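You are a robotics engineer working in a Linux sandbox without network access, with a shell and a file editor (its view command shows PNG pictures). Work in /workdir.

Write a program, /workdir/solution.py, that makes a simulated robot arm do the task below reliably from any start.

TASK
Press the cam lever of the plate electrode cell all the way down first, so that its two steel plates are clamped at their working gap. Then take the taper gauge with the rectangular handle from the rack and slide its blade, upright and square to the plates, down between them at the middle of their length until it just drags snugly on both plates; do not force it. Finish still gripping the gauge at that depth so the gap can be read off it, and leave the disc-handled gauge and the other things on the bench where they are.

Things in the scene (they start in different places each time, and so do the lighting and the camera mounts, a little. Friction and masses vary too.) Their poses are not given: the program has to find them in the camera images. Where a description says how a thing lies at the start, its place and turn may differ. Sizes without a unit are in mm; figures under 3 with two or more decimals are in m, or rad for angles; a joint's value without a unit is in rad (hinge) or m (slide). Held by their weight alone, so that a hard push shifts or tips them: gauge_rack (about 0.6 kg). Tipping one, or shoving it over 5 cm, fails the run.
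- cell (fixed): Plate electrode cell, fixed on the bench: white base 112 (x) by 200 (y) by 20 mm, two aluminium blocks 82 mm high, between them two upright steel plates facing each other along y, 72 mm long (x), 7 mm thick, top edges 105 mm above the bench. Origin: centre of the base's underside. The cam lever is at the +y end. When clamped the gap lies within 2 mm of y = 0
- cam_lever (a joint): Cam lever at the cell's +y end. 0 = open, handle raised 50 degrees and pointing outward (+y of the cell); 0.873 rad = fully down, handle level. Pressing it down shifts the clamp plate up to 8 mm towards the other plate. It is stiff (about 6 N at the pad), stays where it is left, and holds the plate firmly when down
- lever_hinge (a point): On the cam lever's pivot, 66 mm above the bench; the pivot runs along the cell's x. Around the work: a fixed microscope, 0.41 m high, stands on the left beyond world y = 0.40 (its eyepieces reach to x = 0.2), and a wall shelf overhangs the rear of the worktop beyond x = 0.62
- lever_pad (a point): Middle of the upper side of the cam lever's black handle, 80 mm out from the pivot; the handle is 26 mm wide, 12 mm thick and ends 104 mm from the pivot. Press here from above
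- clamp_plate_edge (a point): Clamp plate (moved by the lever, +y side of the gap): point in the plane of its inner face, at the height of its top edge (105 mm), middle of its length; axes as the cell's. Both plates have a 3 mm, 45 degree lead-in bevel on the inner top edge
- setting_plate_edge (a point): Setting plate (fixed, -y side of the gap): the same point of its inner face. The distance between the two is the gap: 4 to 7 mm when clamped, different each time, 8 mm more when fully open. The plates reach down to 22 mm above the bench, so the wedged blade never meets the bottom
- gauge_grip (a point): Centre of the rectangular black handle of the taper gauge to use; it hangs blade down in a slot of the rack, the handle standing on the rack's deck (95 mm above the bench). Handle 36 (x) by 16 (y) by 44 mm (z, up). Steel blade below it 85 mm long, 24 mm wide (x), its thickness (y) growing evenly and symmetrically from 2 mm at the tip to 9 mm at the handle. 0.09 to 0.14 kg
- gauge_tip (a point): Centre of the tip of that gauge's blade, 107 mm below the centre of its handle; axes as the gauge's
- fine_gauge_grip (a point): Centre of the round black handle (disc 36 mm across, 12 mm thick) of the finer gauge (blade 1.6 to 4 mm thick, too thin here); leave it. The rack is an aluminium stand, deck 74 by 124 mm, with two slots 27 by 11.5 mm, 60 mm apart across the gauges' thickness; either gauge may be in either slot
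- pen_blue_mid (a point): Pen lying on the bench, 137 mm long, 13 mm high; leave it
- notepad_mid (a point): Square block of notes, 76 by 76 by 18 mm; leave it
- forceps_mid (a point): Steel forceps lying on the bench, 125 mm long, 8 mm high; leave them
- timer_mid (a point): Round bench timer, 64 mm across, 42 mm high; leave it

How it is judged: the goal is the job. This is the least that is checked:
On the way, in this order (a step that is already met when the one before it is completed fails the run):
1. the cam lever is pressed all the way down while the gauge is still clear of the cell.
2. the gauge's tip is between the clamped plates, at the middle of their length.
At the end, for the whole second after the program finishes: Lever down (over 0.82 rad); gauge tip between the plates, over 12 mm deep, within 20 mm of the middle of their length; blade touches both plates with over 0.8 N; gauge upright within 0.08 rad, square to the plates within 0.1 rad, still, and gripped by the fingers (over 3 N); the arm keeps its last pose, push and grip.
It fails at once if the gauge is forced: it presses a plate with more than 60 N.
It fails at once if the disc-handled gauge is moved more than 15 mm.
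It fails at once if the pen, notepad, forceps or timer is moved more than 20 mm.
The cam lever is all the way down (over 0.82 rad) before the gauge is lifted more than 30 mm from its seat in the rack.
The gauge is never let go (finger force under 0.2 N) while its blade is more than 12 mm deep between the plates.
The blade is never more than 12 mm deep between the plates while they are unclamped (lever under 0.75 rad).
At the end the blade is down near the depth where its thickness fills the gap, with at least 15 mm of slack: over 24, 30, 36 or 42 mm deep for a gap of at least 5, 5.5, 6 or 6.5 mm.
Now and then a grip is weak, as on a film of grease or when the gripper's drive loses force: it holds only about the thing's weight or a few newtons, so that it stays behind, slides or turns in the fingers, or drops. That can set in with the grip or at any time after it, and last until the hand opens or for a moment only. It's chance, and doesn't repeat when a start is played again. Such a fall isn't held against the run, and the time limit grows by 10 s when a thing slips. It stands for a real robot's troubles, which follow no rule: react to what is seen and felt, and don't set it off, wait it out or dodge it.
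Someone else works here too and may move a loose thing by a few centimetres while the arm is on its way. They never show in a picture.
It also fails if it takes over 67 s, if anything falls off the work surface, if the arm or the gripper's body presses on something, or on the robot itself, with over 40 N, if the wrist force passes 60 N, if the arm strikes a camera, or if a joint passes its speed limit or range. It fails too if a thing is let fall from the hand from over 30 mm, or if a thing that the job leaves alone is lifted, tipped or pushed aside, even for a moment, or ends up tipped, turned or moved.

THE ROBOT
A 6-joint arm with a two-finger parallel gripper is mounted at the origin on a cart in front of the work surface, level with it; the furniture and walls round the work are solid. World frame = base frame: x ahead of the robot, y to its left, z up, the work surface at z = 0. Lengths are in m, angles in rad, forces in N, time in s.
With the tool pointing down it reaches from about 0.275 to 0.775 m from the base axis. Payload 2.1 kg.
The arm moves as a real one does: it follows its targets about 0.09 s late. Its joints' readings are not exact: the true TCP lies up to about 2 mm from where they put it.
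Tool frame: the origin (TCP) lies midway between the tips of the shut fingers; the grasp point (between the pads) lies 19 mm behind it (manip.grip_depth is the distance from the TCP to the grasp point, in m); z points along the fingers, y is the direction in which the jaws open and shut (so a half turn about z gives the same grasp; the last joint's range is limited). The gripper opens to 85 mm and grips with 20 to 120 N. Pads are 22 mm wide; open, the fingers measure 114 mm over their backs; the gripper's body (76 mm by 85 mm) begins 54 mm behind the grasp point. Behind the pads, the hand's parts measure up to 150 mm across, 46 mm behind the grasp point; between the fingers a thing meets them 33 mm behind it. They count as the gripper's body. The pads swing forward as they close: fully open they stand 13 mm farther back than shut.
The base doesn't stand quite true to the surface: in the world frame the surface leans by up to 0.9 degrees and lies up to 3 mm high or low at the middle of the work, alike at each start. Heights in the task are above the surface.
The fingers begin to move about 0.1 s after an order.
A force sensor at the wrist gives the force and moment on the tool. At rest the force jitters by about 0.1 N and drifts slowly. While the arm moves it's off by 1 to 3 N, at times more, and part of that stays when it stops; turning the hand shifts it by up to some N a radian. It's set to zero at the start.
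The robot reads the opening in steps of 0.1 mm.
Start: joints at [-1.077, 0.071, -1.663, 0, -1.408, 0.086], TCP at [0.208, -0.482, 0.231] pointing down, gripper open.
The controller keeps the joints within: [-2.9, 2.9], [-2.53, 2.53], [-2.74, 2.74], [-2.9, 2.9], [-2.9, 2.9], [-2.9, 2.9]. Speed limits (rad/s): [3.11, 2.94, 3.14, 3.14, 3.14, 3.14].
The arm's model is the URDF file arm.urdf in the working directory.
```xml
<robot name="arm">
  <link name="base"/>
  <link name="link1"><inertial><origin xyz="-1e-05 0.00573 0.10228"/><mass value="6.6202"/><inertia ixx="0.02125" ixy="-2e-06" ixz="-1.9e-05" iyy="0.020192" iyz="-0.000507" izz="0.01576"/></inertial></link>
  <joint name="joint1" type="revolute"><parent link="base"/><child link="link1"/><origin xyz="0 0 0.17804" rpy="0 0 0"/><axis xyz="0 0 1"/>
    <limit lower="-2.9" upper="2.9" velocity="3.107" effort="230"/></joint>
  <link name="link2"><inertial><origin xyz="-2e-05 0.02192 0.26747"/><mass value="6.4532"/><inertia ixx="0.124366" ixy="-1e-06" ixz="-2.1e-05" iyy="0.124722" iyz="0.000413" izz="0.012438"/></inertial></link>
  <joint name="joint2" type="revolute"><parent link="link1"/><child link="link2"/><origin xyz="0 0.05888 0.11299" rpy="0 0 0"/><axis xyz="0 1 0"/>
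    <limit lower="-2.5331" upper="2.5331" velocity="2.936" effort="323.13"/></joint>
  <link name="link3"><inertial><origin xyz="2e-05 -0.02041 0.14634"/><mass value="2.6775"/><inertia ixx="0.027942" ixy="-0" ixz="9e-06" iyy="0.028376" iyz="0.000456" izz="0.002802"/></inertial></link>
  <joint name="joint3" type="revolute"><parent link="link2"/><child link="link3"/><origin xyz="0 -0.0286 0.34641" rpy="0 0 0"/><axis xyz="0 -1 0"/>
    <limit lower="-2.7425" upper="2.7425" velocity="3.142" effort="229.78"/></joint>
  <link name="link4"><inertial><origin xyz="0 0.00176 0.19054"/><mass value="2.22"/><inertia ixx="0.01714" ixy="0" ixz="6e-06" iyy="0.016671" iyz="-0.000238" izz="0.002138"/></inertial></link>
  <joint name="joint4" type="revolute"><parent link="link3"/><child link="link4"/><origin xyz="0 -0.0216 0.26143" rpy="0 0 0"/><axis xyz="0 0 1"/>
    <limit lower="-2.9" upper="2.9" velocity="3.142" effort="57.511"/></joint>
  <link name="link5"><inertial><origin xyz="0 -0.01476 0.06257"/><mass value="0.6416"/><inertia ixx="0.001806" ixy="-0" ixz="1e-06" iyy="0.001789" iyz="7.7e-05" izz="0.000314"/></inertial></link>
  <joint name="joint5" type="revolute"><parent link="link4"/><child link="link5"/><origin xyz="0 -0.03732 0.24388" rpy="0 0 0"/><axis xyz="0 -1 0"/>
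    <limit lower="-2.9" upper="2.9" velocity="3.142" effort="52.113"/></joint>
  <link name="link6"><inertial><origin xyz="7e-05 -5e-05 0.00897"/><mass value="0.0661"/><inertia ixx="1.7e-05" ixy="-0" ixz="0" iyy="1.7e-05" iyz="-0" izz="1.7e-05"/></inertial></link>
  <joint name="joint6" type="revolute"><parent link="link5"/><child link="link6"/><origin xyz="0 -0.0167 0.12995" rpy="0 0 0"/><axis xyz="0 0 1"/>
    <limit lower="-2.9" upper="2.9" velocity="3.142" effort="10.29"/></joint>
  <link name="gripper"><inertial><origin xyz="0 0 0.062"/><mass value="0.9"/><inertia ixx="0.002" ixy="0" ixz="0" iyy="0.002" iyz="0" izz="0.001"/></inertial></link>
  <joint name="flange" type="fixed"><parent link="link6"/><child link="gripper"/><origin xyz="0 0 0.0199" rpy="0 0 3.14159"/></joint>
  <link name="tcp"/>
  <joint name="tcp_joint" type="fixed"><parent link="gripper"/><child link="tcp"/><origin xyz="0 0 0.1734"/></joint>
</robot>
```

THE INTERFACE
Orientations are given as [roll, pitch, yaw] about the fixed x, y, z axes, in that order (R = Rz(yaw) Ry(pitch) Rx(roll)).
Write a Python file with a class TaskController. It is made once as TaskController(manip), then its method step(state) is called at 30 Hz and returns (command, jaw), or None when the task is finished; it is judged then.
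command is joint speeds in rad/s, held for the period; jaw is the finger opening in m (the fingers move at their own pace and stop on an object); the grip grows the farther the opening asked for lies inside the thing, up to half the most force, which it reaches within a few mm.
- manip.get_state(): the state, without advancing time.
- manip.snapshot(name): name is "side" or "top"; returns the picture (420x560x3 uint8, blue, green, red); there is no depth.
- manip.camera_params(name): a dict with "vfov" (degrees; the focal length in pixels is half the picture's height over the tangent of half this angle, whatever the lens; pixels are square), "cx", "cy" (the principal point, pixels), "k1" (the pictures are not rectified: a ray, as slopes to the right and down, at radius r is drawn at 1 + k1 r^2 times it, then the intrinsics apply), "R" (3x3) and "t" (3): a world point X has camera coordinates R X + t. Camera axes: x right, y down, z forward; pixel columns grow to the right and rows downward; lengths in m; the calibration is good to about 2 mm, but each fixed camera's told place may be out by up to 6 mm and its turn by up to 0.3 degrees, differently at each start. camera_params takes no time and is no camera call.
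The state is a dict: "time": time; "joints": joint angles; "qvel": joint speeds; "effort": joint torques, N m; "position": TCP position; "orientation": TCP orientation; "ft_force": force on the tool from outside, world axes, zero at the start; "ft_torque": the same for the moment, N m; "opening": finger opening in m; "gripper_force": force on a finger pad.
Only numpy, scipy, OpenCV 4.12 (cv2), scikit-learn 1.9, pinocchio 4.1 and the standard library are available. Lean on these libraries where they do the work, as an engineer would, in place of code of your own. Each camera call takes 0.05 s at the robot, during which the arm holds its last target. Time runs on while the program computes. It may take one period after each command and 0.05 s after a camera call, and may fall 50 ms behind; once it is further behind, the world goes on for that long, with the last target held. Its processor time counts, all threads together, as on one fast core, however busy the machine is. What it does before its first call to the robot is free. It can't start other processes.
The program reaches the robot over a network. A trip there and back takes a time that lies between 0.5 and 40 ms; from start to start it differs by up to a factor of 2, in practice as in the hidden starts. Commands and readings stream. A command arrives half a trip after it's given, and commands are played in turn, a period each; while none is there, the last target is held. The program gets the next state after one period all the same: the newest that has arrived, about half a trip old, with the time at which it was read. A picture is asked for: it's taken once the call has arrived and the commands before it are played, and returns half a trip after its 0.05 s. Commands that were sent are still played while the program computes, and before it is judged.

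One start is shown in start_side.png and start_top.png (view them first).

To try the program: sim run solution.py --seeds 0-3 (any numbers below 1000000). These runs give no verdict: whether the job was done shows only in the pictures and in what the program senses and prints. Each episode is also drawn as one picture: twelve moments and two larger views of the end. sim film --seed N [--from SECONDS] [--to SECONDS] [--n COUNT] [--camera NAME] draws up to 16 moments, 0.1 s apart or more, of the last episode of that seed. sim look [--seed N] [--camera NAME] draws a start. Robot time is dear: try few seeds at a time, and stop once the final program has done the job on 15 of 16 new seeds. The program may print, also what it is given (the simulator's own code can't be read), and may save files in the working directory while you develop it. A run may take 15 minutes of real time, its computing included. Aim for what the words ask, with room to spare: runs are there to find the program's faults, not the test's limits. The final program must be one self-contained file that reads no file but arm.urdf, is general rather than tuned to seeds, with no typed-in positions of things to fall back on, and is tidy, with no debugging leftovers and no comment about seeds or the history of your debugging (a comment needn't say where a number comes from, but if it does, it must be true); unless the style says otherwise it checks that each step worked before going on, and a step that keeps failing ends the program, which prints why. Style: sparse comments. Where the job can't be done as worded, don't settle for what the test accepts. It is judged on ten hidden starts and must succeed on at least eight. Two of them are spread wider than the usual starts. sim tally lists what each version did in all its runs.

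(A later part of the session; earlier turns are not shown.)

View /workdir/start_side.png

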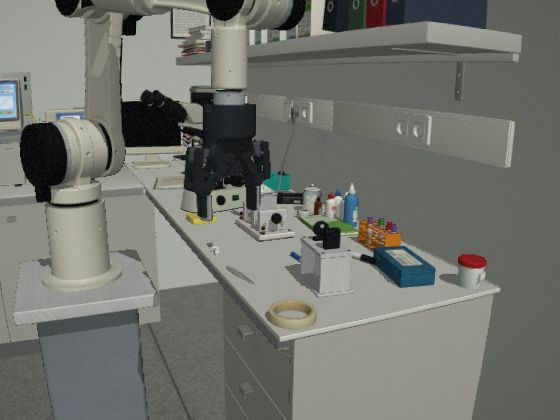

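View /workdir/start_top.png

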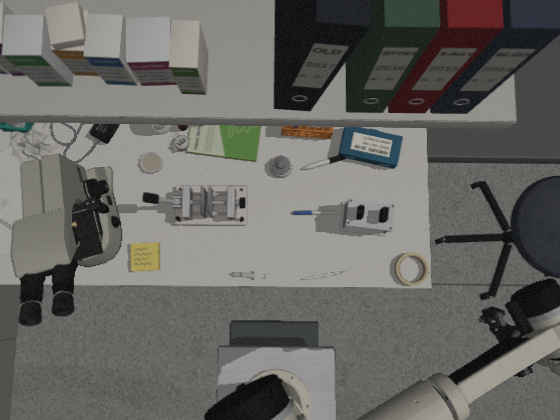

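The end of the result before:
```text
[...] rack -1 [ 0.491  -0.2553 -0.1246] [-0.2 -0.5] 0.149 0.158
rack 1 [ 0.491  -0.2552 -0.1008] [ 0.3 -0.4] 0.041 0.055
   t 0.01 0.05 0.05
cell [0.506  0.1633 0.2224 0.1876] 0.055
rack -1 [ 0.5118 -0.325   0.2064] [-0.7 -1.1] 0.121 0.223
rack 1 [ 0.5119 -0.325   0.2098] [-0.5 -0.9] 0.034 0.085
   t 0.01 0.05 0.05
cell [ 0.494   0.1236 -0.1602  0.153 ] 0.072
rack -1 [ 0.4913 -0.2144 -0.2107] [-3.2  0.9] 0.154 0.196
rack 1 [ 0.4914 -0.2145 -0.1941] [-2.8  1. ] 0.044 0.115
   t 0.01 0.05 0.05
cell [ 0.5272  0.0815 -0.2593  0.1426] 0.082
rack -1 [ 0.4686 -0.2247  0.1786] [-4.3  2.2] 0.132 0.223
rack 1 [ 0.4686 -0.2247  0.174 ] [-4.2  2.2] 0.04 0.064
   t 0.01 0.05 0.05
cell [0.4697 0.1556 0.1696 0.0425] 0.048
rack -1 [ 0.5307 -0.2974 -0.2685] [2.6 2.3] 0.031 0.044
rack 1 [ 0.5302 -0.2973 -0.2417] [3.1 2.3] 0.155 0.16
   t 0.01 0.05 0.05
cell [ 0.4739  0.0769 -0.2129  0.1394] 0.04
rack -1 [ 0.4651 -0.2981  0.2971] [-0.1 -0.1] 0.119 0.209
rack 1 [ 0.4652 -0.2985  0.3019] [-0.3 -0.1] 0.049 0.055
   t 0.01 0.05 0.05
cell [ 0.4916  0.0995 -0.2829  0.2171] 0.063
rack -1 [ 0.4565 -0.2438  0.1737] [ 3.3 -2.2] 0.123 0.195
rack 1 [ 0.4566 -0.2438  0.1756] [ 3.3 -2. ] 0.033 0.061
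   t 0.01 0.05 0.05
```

```bash
cd /workdir; cat > dev/p2_arm.py <<'E'

# ---------------------------------------------------------------- motion

def ease(s):
    s = min(max(s, 0.0), 1.0)
    return s ** 3 * (10 - 15 * s + 6 * s * s)


def tip_setback(opening):
    """How far the fingertips stand behind the TCP, from the swing of the finger links."""
    return 0.0569 - np.sqrt(0.0571 ** 2 - (opening / 2 - 0.005) ** 2)


class Arm:
    """Keeps the tool pointing down at a target position and yaw. The motions are generators, one yield a period."""

    def __init__(self):
        urdf = os.path.join(os.path.dirname(os.path.abspath(__file__)), "arm.urdf")
        self.model = pin.buildModelFromUrdf(urdf if os.path.exists(urdf) else "arm.urdf")
        self.data = self.model.createData()
        self.tcp = self.model.getFrameId("tcp")
        self.forces = deque(maxlen=6)
        self.q = None

    def sense(self, state):
        if self.q is None:
            self.q = np.array(state["joints"], float)
            self.target, self.yaw = np.array(state["position"], float), state["orientation"][2]
            self.jaw = state["opening"]
        self.state = state
        self.position, self.force = np.array(state["position"]), np.array(state["ft_force"])
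        self.forces.append(self.force)

    def command(self):
        goal = rot("z", self.yaw) @ rot("x", np.pi)
        q = self.q.copy()
        for _ in range(3):
            jacobian = pin.computeFrameJacobian(self.model, self.data, q, self.tcp, pin.LOCAL_WORLD_ALIGNED)
            pose = pin.updateFramePlacement(self.model, self.data, self.tcp)
            error = np.r_[self.target - pose.translation, pin.log3(goal @ pose.rotation.T)]
            q += np.linalg.solve(jacobian.T @ jacobian + 1e-6 * np.eye(6), jacobian.T @ error)
        speed = (np.clip(q, -2.85, 2.85) - self.q) / DT
        speed /= max(1.0, np.max(np.abs(speed) / (0.7 * self.model.velocityLimit)))
        self.q += speed * DT
        return speed, float(self.jaw)

    def wait(self, seconds):
        for _ in range(round(seconds / DT)):
            yield

    def rest_force(self, seconds=0.3):
        yield from self.wait(seconds)
        return np.mean(list(self.forces)[-3:], axis=0)

    def move(self, *points, yaw=None, speed=0.35, stop=None):
        """Go through the points, rounding the corners; the hand turns on the longest leg. False if stopped."""
        start, start_yaw = self.target.copy(), self.yaw
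        legs = np.diff(np.vstack([start, *points]), axis=0)
        lengths = np.linalg.norm(legs, axis=1)
        turn, longest = 0.0 if yaw is None else yaw - start_yaw, np.argmax(lengths)
        times = np.maximum(0.2 + lengths / speed, 2.1 * np.sqrt(lengths))
        times[longest] = max(times[longest], 0.2 + abs(turn) / 1.2)
        starts = np.r_[0, np.cumsum(times[:-1] - 0.35 * np.minimum(times[:-1], times[1:]))]
        for t in np.arange(DT, starts[-1] + times[-1] + DT, DT):
            done = np.array([ease(s) for s in (t - starts) / times])
            self.target, self.yaw = start + done @ legs, start_yaw + done[longest] * turn
            yield
            if stop and stop():
                self.target = self.position.copy()
                return False
        return True

    def touch(self, direction, reach, speed=0.008, limit=3.0):
        """Advance until something pushes back; returns where the TCP met it (or None) and stops just short."""
        zero = yield from self.rest_force(0.2)
        start, trace = self.target.copy(), []
        while (self.target - start) @ direction < reach:
            self.target = self.target + direction * speed * DT
            yield
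            trace.append(((zero - self.force) @ direction, self.position))
            base = np.median([f for f, _ in trace[-12:-3]]) if len(trace) > 5 else 0.0
            if trace[-1][0] - base > limit or trace[-1][0] > 2.5 * limit:
                contact = next((p for f, p in reversed(trace) if f - base < limit / 3), trace[0][1])
                self.target = self.target + direction * ((contact - self.target) @ direction - 0.001)
                yield
                return contact
        return None

E
cat > dev/p3_task.py <<'E'

# ---------------------------------------------------------------- the job

class TaskController:
    def __init__(self, manip):
        self.manip = manip
        self.arm = Arm()
        self.job = self.run()

    def step(self, state):
        self.arm.sense(state)
        try:
            next(self.job)
        except StopIteration:
            return None
        except Failure as failure:
            print("Stopped:", failure)
            return None
        return self.arm.command()

    def look(self, name):
        return View(self.manip.snapshot(name), self.manip.camera_params(name))

    def run(self):
        arm = self.arm
        seen, lever = find_cell(self.look("top"))
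        find_rack(self.look("top"), self.look("side"))
        cell = seen
        arm.jaw = 0.008
        self.mark("lever")
        def edge(a):
            return cell.world(lever_point(a, [0, 0.086, 0.006]) - [0, PAD_HALF_WIDTH, 0])
        p = edge(lever - 0.05) + 0.02 * UP
        yield from arm.move([p[0], p[1], 0.22], p, yaw=cell.yaw + np.pi / 2)
        zero = yield from arm.rest_force()
        self.mark("arc")
        a = lever - 0.05
        yield from arm.move(edge(a))
        while a < 1.05:
            a += (0.4 if a < 0.72 else 0.1) * DT
            arm.target = edge(a)
            yield
            if (arm.force - zero)[2] > 18:
                break
        z = arm.position[2]
        print("lever z", z, a)
        self.mark("up")
        cell = cell.shifted([0, 0, z - 0.072])
        arm.jaw = 0.052
        yield from arm.move(arm.target + 0.065 * UP, cell.world([0, 0, 0.135]), yaw=cell.yaw)
        yield from arm.move(cell.world([0, 0, PLATE_TOP - 0.013 - tip_setback(0.052)]), speed=0.08)
        self.mark("y1")
        X, Y, _ = cell.axes
        a = yield from arm.touch(Y, 0.035)
        o = arm.state["opening"]
        yield from arm.move(arm.target - Y * (o - 0.025))
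        self.mark("y2")
        b = yield from arm.touch(-Y, 0.015)
        width = o - (a - b) @ Y
        cell = cell.shifted([0, cell.local((a + b) / 2)[1], 0])
        print("width", width, o, cell.local(seen.origin))
        self.mark("x")
        yield from arm.move(cell.world([0, 0, 0.118]))
        arm.jaw = 0
        yield from arm.move(cell.world([-0.064, 0, 0.118]), cell.world([-0.064, 0, 0.095]))
        a = yield from arm.touch(X, 0.036)
        cell = cell.shifted([cell.local(a)[0] + 0.047, 0, 0])
        self.mark("z")
        yield from arm.move(cell.world([-0.051, 0, 0.095]), cell.world([-0.051, 0, 0.115]), cell.world([0, 0, 0.113]))
        a = yield from arm.touch(-UP, 0.016)
        print("dz", cell.local(a)[2] - PLATE_TOP)
        cell = cell.shifted([0, 0, cell.local(a)[2] - PLATE_TOP])
        err = cell.origin - seen.origin
        print("err", err)
        arm.jaw = 0.042
        yield from arm.move(cell.world([0, 0, 0.175]))
        self.mark("look")
        rack = find_rack(self.look("top"), self.look("side"))
        g = Frame(rack.gauge.origin + err, rack.gauge.yaw)
        yield from arm.move(g.world([0, 0, 0.075]), yaw=g.yaw)
        self.mark("hover")
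        self.look("top"), self.look("side")
        yield from arm.move(g.world([0, 0, 0.008]), speed=0.1)
        self.look("top"), self.look("side")
        a = yield from arm.touch(-UP, 0.02)
        print("deck", g.local(a)[2] + tip_setback(0.042))
        g = g.shifted([0, 0, g.local(a)[2] + tip_setback(0.042)])
        yield from arm.move(g.world([0, 0, 0.003]))
        self.mark("close")
        zero = yield from arm.rest_force()
        while arm.jaw > 0.008:
            arm.jaw -= 0.025 * DT
            yield
        yield from arm.wait(0.4)
        print("grip", arm.state["opening"], arm.state["gripper_force"], g.axes @ (arm.force - zero))
        self.mark("lift")
        self.look("top"), self.look("side")
        yield from arm.move(g.world([0, 0, 0.145]), speed=0.15)
        yield from arm.wait(0.3)
        self.look("top"), self.look("side")
        self.mark("carry")
        tip = 0.088
        yield from arm.move(cell.world([0, 0, 0.24]), cell.world([0, 0, PLATE_TOP + tip + 0.008]), yaw=cell.yaw)
        zero = yield from arm.rest_force()
        self.look("top"), self.look("side")
        self.mark("insert")
        exp = (width - 0.016) / 0.007 * 0.085 + 0.003
        while True:
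            d = PLATE_TOP + tip - cell.local(arm.target)[2]
            arm.target = arm.target - UP * DT * (0.02 if d < exp - 0.012 else 0.005)
            yield
            f = arm.force - zero
            if f[2] > 5 or d > 0.07:
                break
        self.mark("hold")
        yield from arm.wait(1.0)
        print("depth", d, exp, cell.axes @ (arm.force - zero))
        self.look("top"), self.look("side")
E
cat > dev/p4_dbg.py <<'E'

import pickle as _pk
_T = TaskController
class TaskController(_T):
    def __init__(s, m):
        s.log=[]; s.marks=[]; s.pics=[]; _T.__init__(s, m)
    def mark(s, n): s.marks.append((s.arm.state["time"], n))
    def look(s, name):
        v = _T.look(s, name); s.pics.append((s.arm.state["time"], name, v.image.astype('u1'), s.manip.camera_params(name), dict(s.arm.state))); return v
    def step(s, st):
        try: r = _T.step(s, st)
        except Exception:
            import traceback; print(traceback.format_exc()); r = None
        s.log.append(np.r_[st["time"], st["position"], s.arm.target, st["ft_force"], st["ft_torque"], st["opening"], st["gripper_force"], s.arm.jaw, s.arm.yaw])
        if r is None:
            n = "%04d" % (int(abs(s.pics[0][3]["t"][0]) * 1e7) % 10000)
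            _pk.dump((np.array(s.log), s.marks, s.pics), open("dev/logs/%s.pkl" % n, "wb")); print("log", n, " ".join("%s@%.1f" % (b, a) for a, b in s.marks))
        return r
E
cat > dev/plot.py <<'E'
import pickle,sys,numpy as np,cv2
L,M,P=pickle.load(open('dev/logs/%s.pkl'%sys.argv[1],'rb'))
t0,t1=(float(sys.argv[2]),float(sys.argv[3])) if len(sys.argv)>2 else (0,L[-1,0])
L=L[(L[:,0]>=t0)&(L[:,0]<=t1)];W=1800;H=230
rows=[('F',L[:,7:10]),('T',L[:,10:13]),('pos-target mm',np.clip((L[:,1:4]-L[:,4:7])*1e3,-4,4)),('z mm',L[:,[3,6]]*1e3),('open/gripF/jaw',L[:,13:16]*[1e3,1,1e3])]
im=np.full((H*len(rows),W,3),255,'u1');X=lambda t:60+(t-t0)/(t1-t0)*(W-70)
for k,(n,Y) in enumerate(rows):
    lo,hi=Y.min(),Y.max()+1e-9;y=lambda v:k*H+H-12-(v-lo)/(hi-lo)*(H-24)
    for v in np.linspace(lo,hi,6):cv2.line(im,(60,int(y(v))),(W,int(y(v))),(220,)*3);cv2.putText(im,'%.3g'%v,(0,int(y(v))+4),0,.4,(0,0,0))
    for j in range(Y.shape[1]):cv2.polylines(im,[np.c_[X(L[:,0]),y(Y[:,j])].astype('i4')],False,[(0,0,255),(0,150,0),(255,0,0)][j],1,cv2.LINE_AA)
    cv2.putText(im,n,(70,k*H+40),0,.5,(0,0,0))
for t,n in M:cv2.line(im,(int(X(t)),0),(int(X(t)),9999),(150,)*3);cv2.putText(im,'%s %.1f'%(n,t),(int(X(t)),12),0,.4,(0,0,0))
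cv2.imwrite('dev/a.png',im)
E
mkdir -p dev/logs; cat dev/p[1-4]_*.py > dbg.py; time sim run dbg.py --seeds 1-2
```

```text
seed 1: stopped at 27.82 s: the arm or the gripper's body pressed on something with over 40 N (arm wrist1 on wall_shelf_c0) (27.82 s, 0.13 s of it while the program computed)
  peaks (forces smoothed over 0.04 s; joint_speed as a share of its limit): {'wrist_N': 26.41, 'joint_speed': 0.52}
  printed:
    cell [ 0.4692  0.1033 -0.1485  0.0195] 0.064
    rack -1 [ 0.5254 -0.2369 -0.2078] [6.3 3.3] 0.185 0.17
    rack 1 [ 0.526  -0.2379 -0.2018] [6.2 3.2] 0.098 0.044
    lever z 0.07374612602494243 0.882882507048464
    width 0.02002592207264247 0.052038 [ 8.32404237e-18  6.02818447e-03 -1.74612602e-03]
    dz -0.0011161173376752903
    err [ 0.00405159 -0.00670157  0.00063001]
    rack -1 [ 0.5258 -0.2383 -0.2253] [5.8 3.1] 0.153 0.173
    rack 1 [ 0.5259 -0.2382 -0.2055] [6.1 3.2] 0.03 0.046
    deck -0.0019592549486177543
    grip 0.01534 58.50647449493408 [-0.08657489 -0.12331075  0.23802858]
seed 2: ran (36.35 s, 0.2 s of it while the program computed)
  peaks (forces smoothed over 0.04 s; joint_speed as a share of its limit): {'wrist_N': 26.95, 'joint_speed': 0.51}
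  printed:
    cell [ 0.4848  0.1139 -0.2451  0.0822] 0.146
    rack -1 [ 0.5038 -0.1835 -0.0396] [-2.  -0.8] 0.079 0.06
    rack 1 [ 0.5035 -0.1833 -0.0328] [-1.4 -0.9] 0.165 0.162
    lever z 0.0738530591733551 0.8822023664915603
    width 0.0192275426446464 0.052038 [-2.40350340e-17  1.25040080e-03 -1.85305917e-03]
    dz -0.0012385647393096388
    err [-0.00566621  0.00012821  0.00061449]
    rack -1 [ 0.5038 -0.1826 -0.0424] [-2.  -0.7] 0.03 0.063
    rack 1 [ 0.5039 -0.1828 -0.0311] [-1.7 -0.8] 0.126 0.167
    deck -0.0018488111250680103
    grip 0.01534 58.73530089855194 [-0.17195079 -0.2445056   0.11699212]
    depth 0.04083333333333444 0.04219158925642056 [0.06265481 1.03605922 6.51787471]
    log 9900 lever@0.0 arc@3.5 up@7.0 y1@9.7 y2@12.4 x@13.4 z@16.4 look@19.4 hover@20.8 close@24.1 lift@26.2 carry@27.8 insert@29.7 hold@33.9
seed 1 drawn, picture: /workdir/pics/film_14_1.png
seed 2 drawn, picture: /workdir/pics/film_14_2.png
2 run

real	0m37.850s
user	0m0.027s
sys	0m0.005s
```

View /workdir/pics/film_14_1.png

```bash
cd /workdir; python3 dev/plot.py 9900; python3 -c "
import pickle,cv2,numpy as np
L,M,P=pickle.load(open('dev/logs/9900.pkl','rb'))
S=[cv2.resize(p[2][90:310,200:420],None,fx=2.2,fy=2.2,interpolation=cv2.INTER_CUBIC) for p in P if p[1]=='side']
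T=[cv2.resize(p[2][100:320,180:400],None,fx=2.2,fy=2.2,interpolation=cv2.INTER_CUBIC) for p in P if p[1]=='top'][1:]
cv2.imwrite('dev/b.png',np.vstack([np.hstack(S[:4]),np.hstack(T[:4]),np.hstack(S[4:]),np.hstack(T[4:])]))"
```

View /workdir/dev/a.png

View /workdir/dev/b.png

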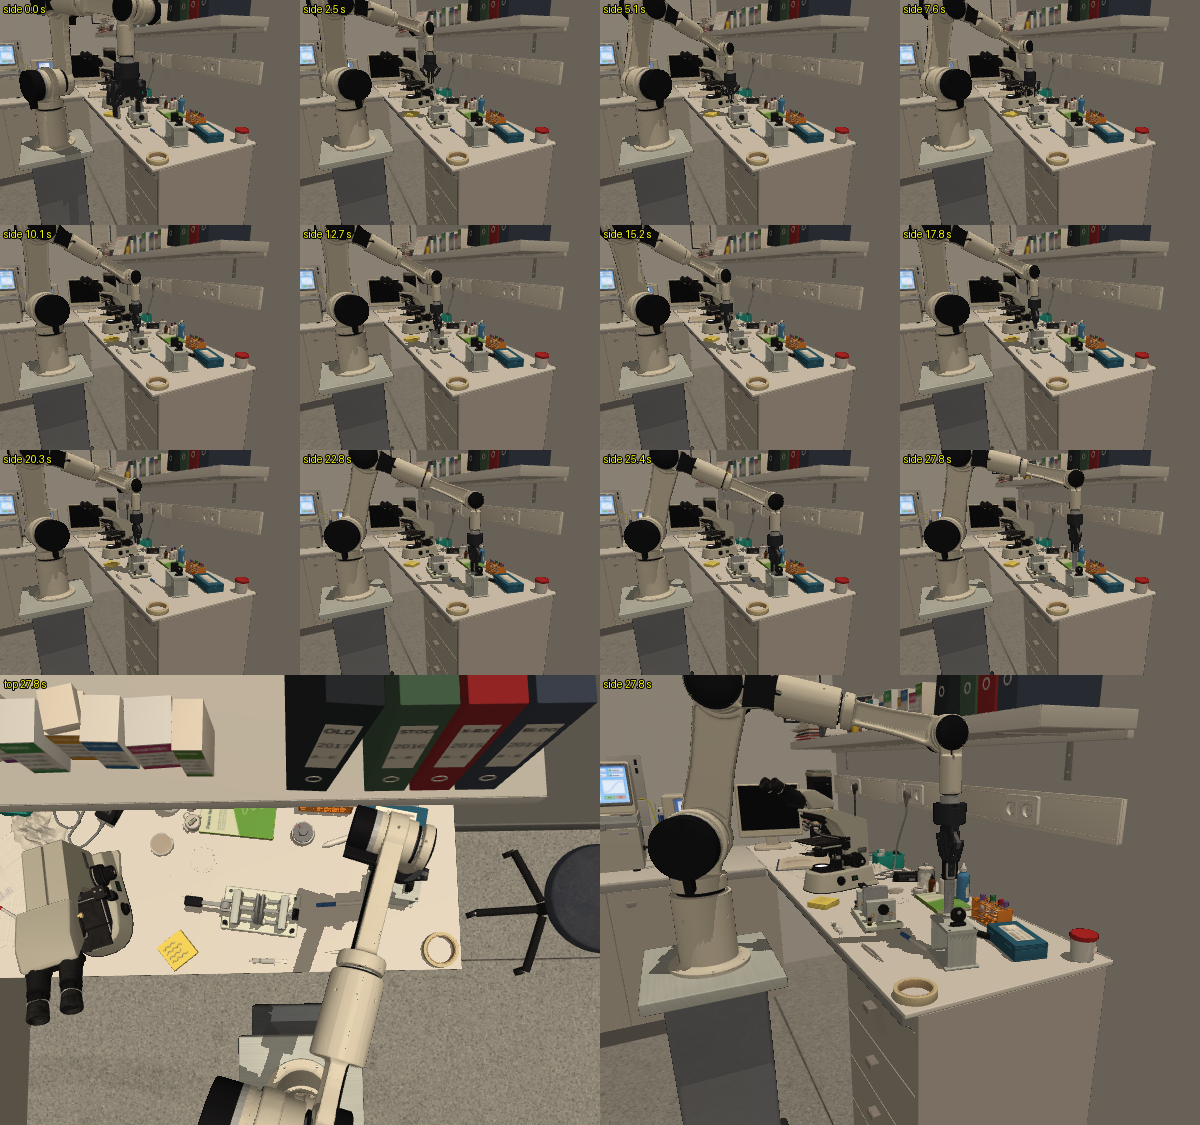

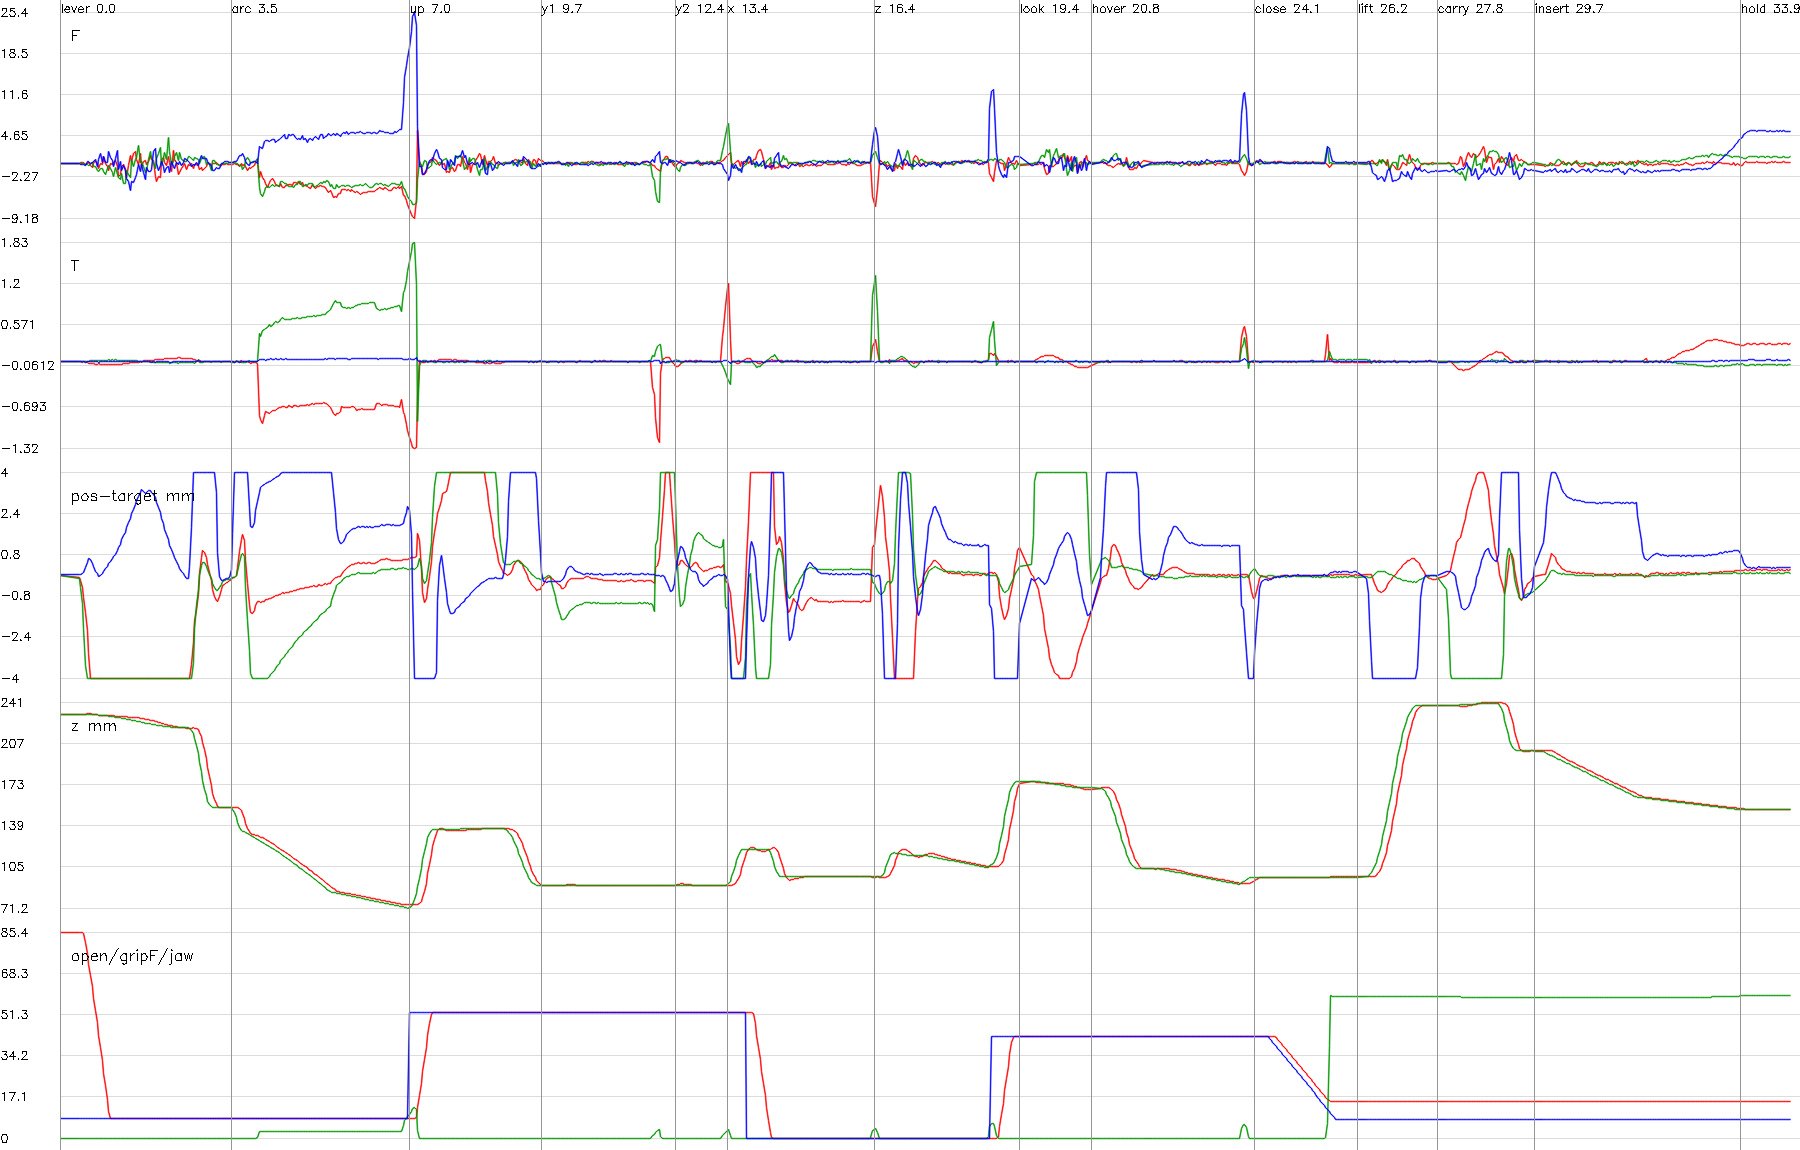

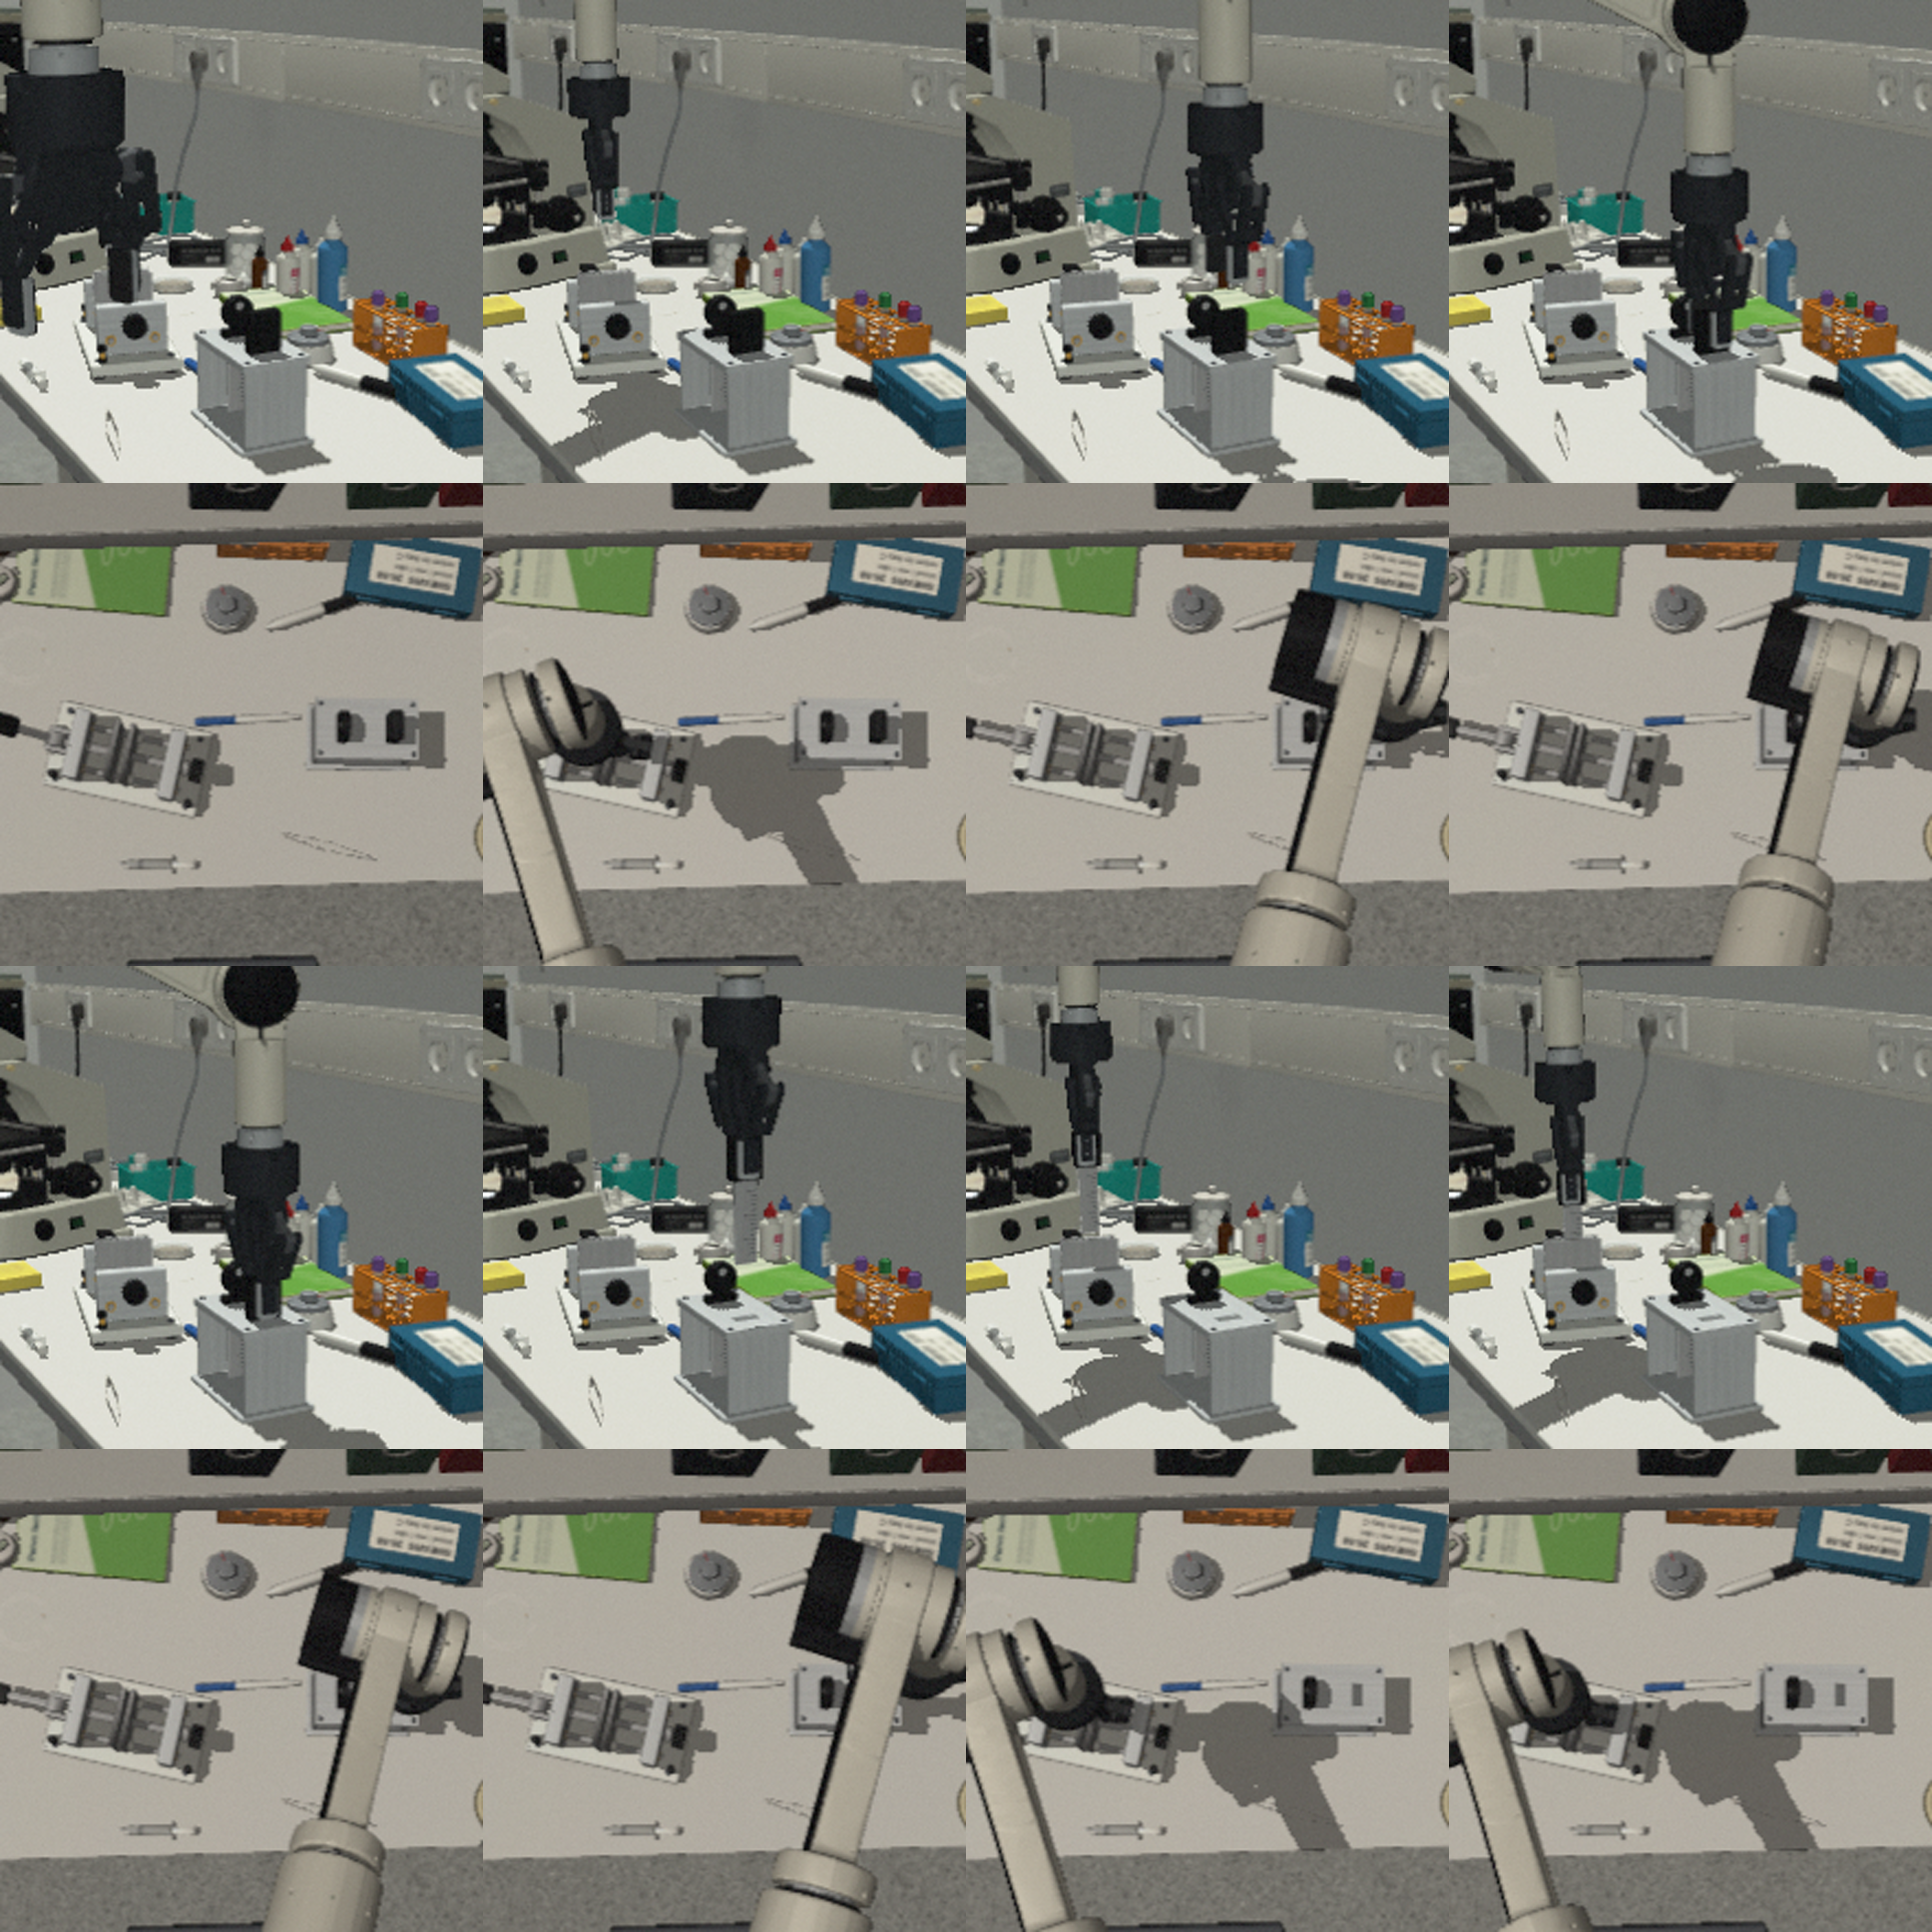

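```bash
cd /workdir; python3 -c "
import pickle,cv2,numpy as np
L,M,P=pickle.load(open('dev/logs/9900.pkl','rb'))
S=[p for p in P if p[1]=='side'];T=[p for p in P if p[1]=='top']
def g(im,x0,y0,w,h,k):
    a=cv2.resize(im[y0:y0+h,x0:x0+w],None,fx=k,fy=k,interpolation=cv2.INTER_CUBIC)
    for x in range(x0,x0+w,20):cv2.putText(a,str(x),((x-x0)*k,12),0,.4,(0,0,255));cv2.line(a,((x-x0)*k+k//2,0),((x-x0)*k+k//2,25),(0,0,255))
    for y in range(y0,y0+h,20):cv2.putText(a,str(y),(0,(y-y0)*k),0,.4,(0,0,255));cv2.line(a,(0,(y-y0)*k+k//2),(25,(y-y0)*k+k//2),(0,0,255))
    return a
cv2.imwrite('dev/b.png',np.vstack([g(S[5][2],180,0,380,120,5),g(T[6][2],180,80,380,160,5)]))
print(S[5][4]['position'],S[5][4]['joints'])"
```

View /workdir/dev/b.png

```text
[ 0.49671162 -0.21249315  0.23876054] [-3.20151582e-01  1.11042843e-01 -1.60533034e+00 -1.11161136e-04
 -1.42524071e+00 -2.77689788e-01]
```

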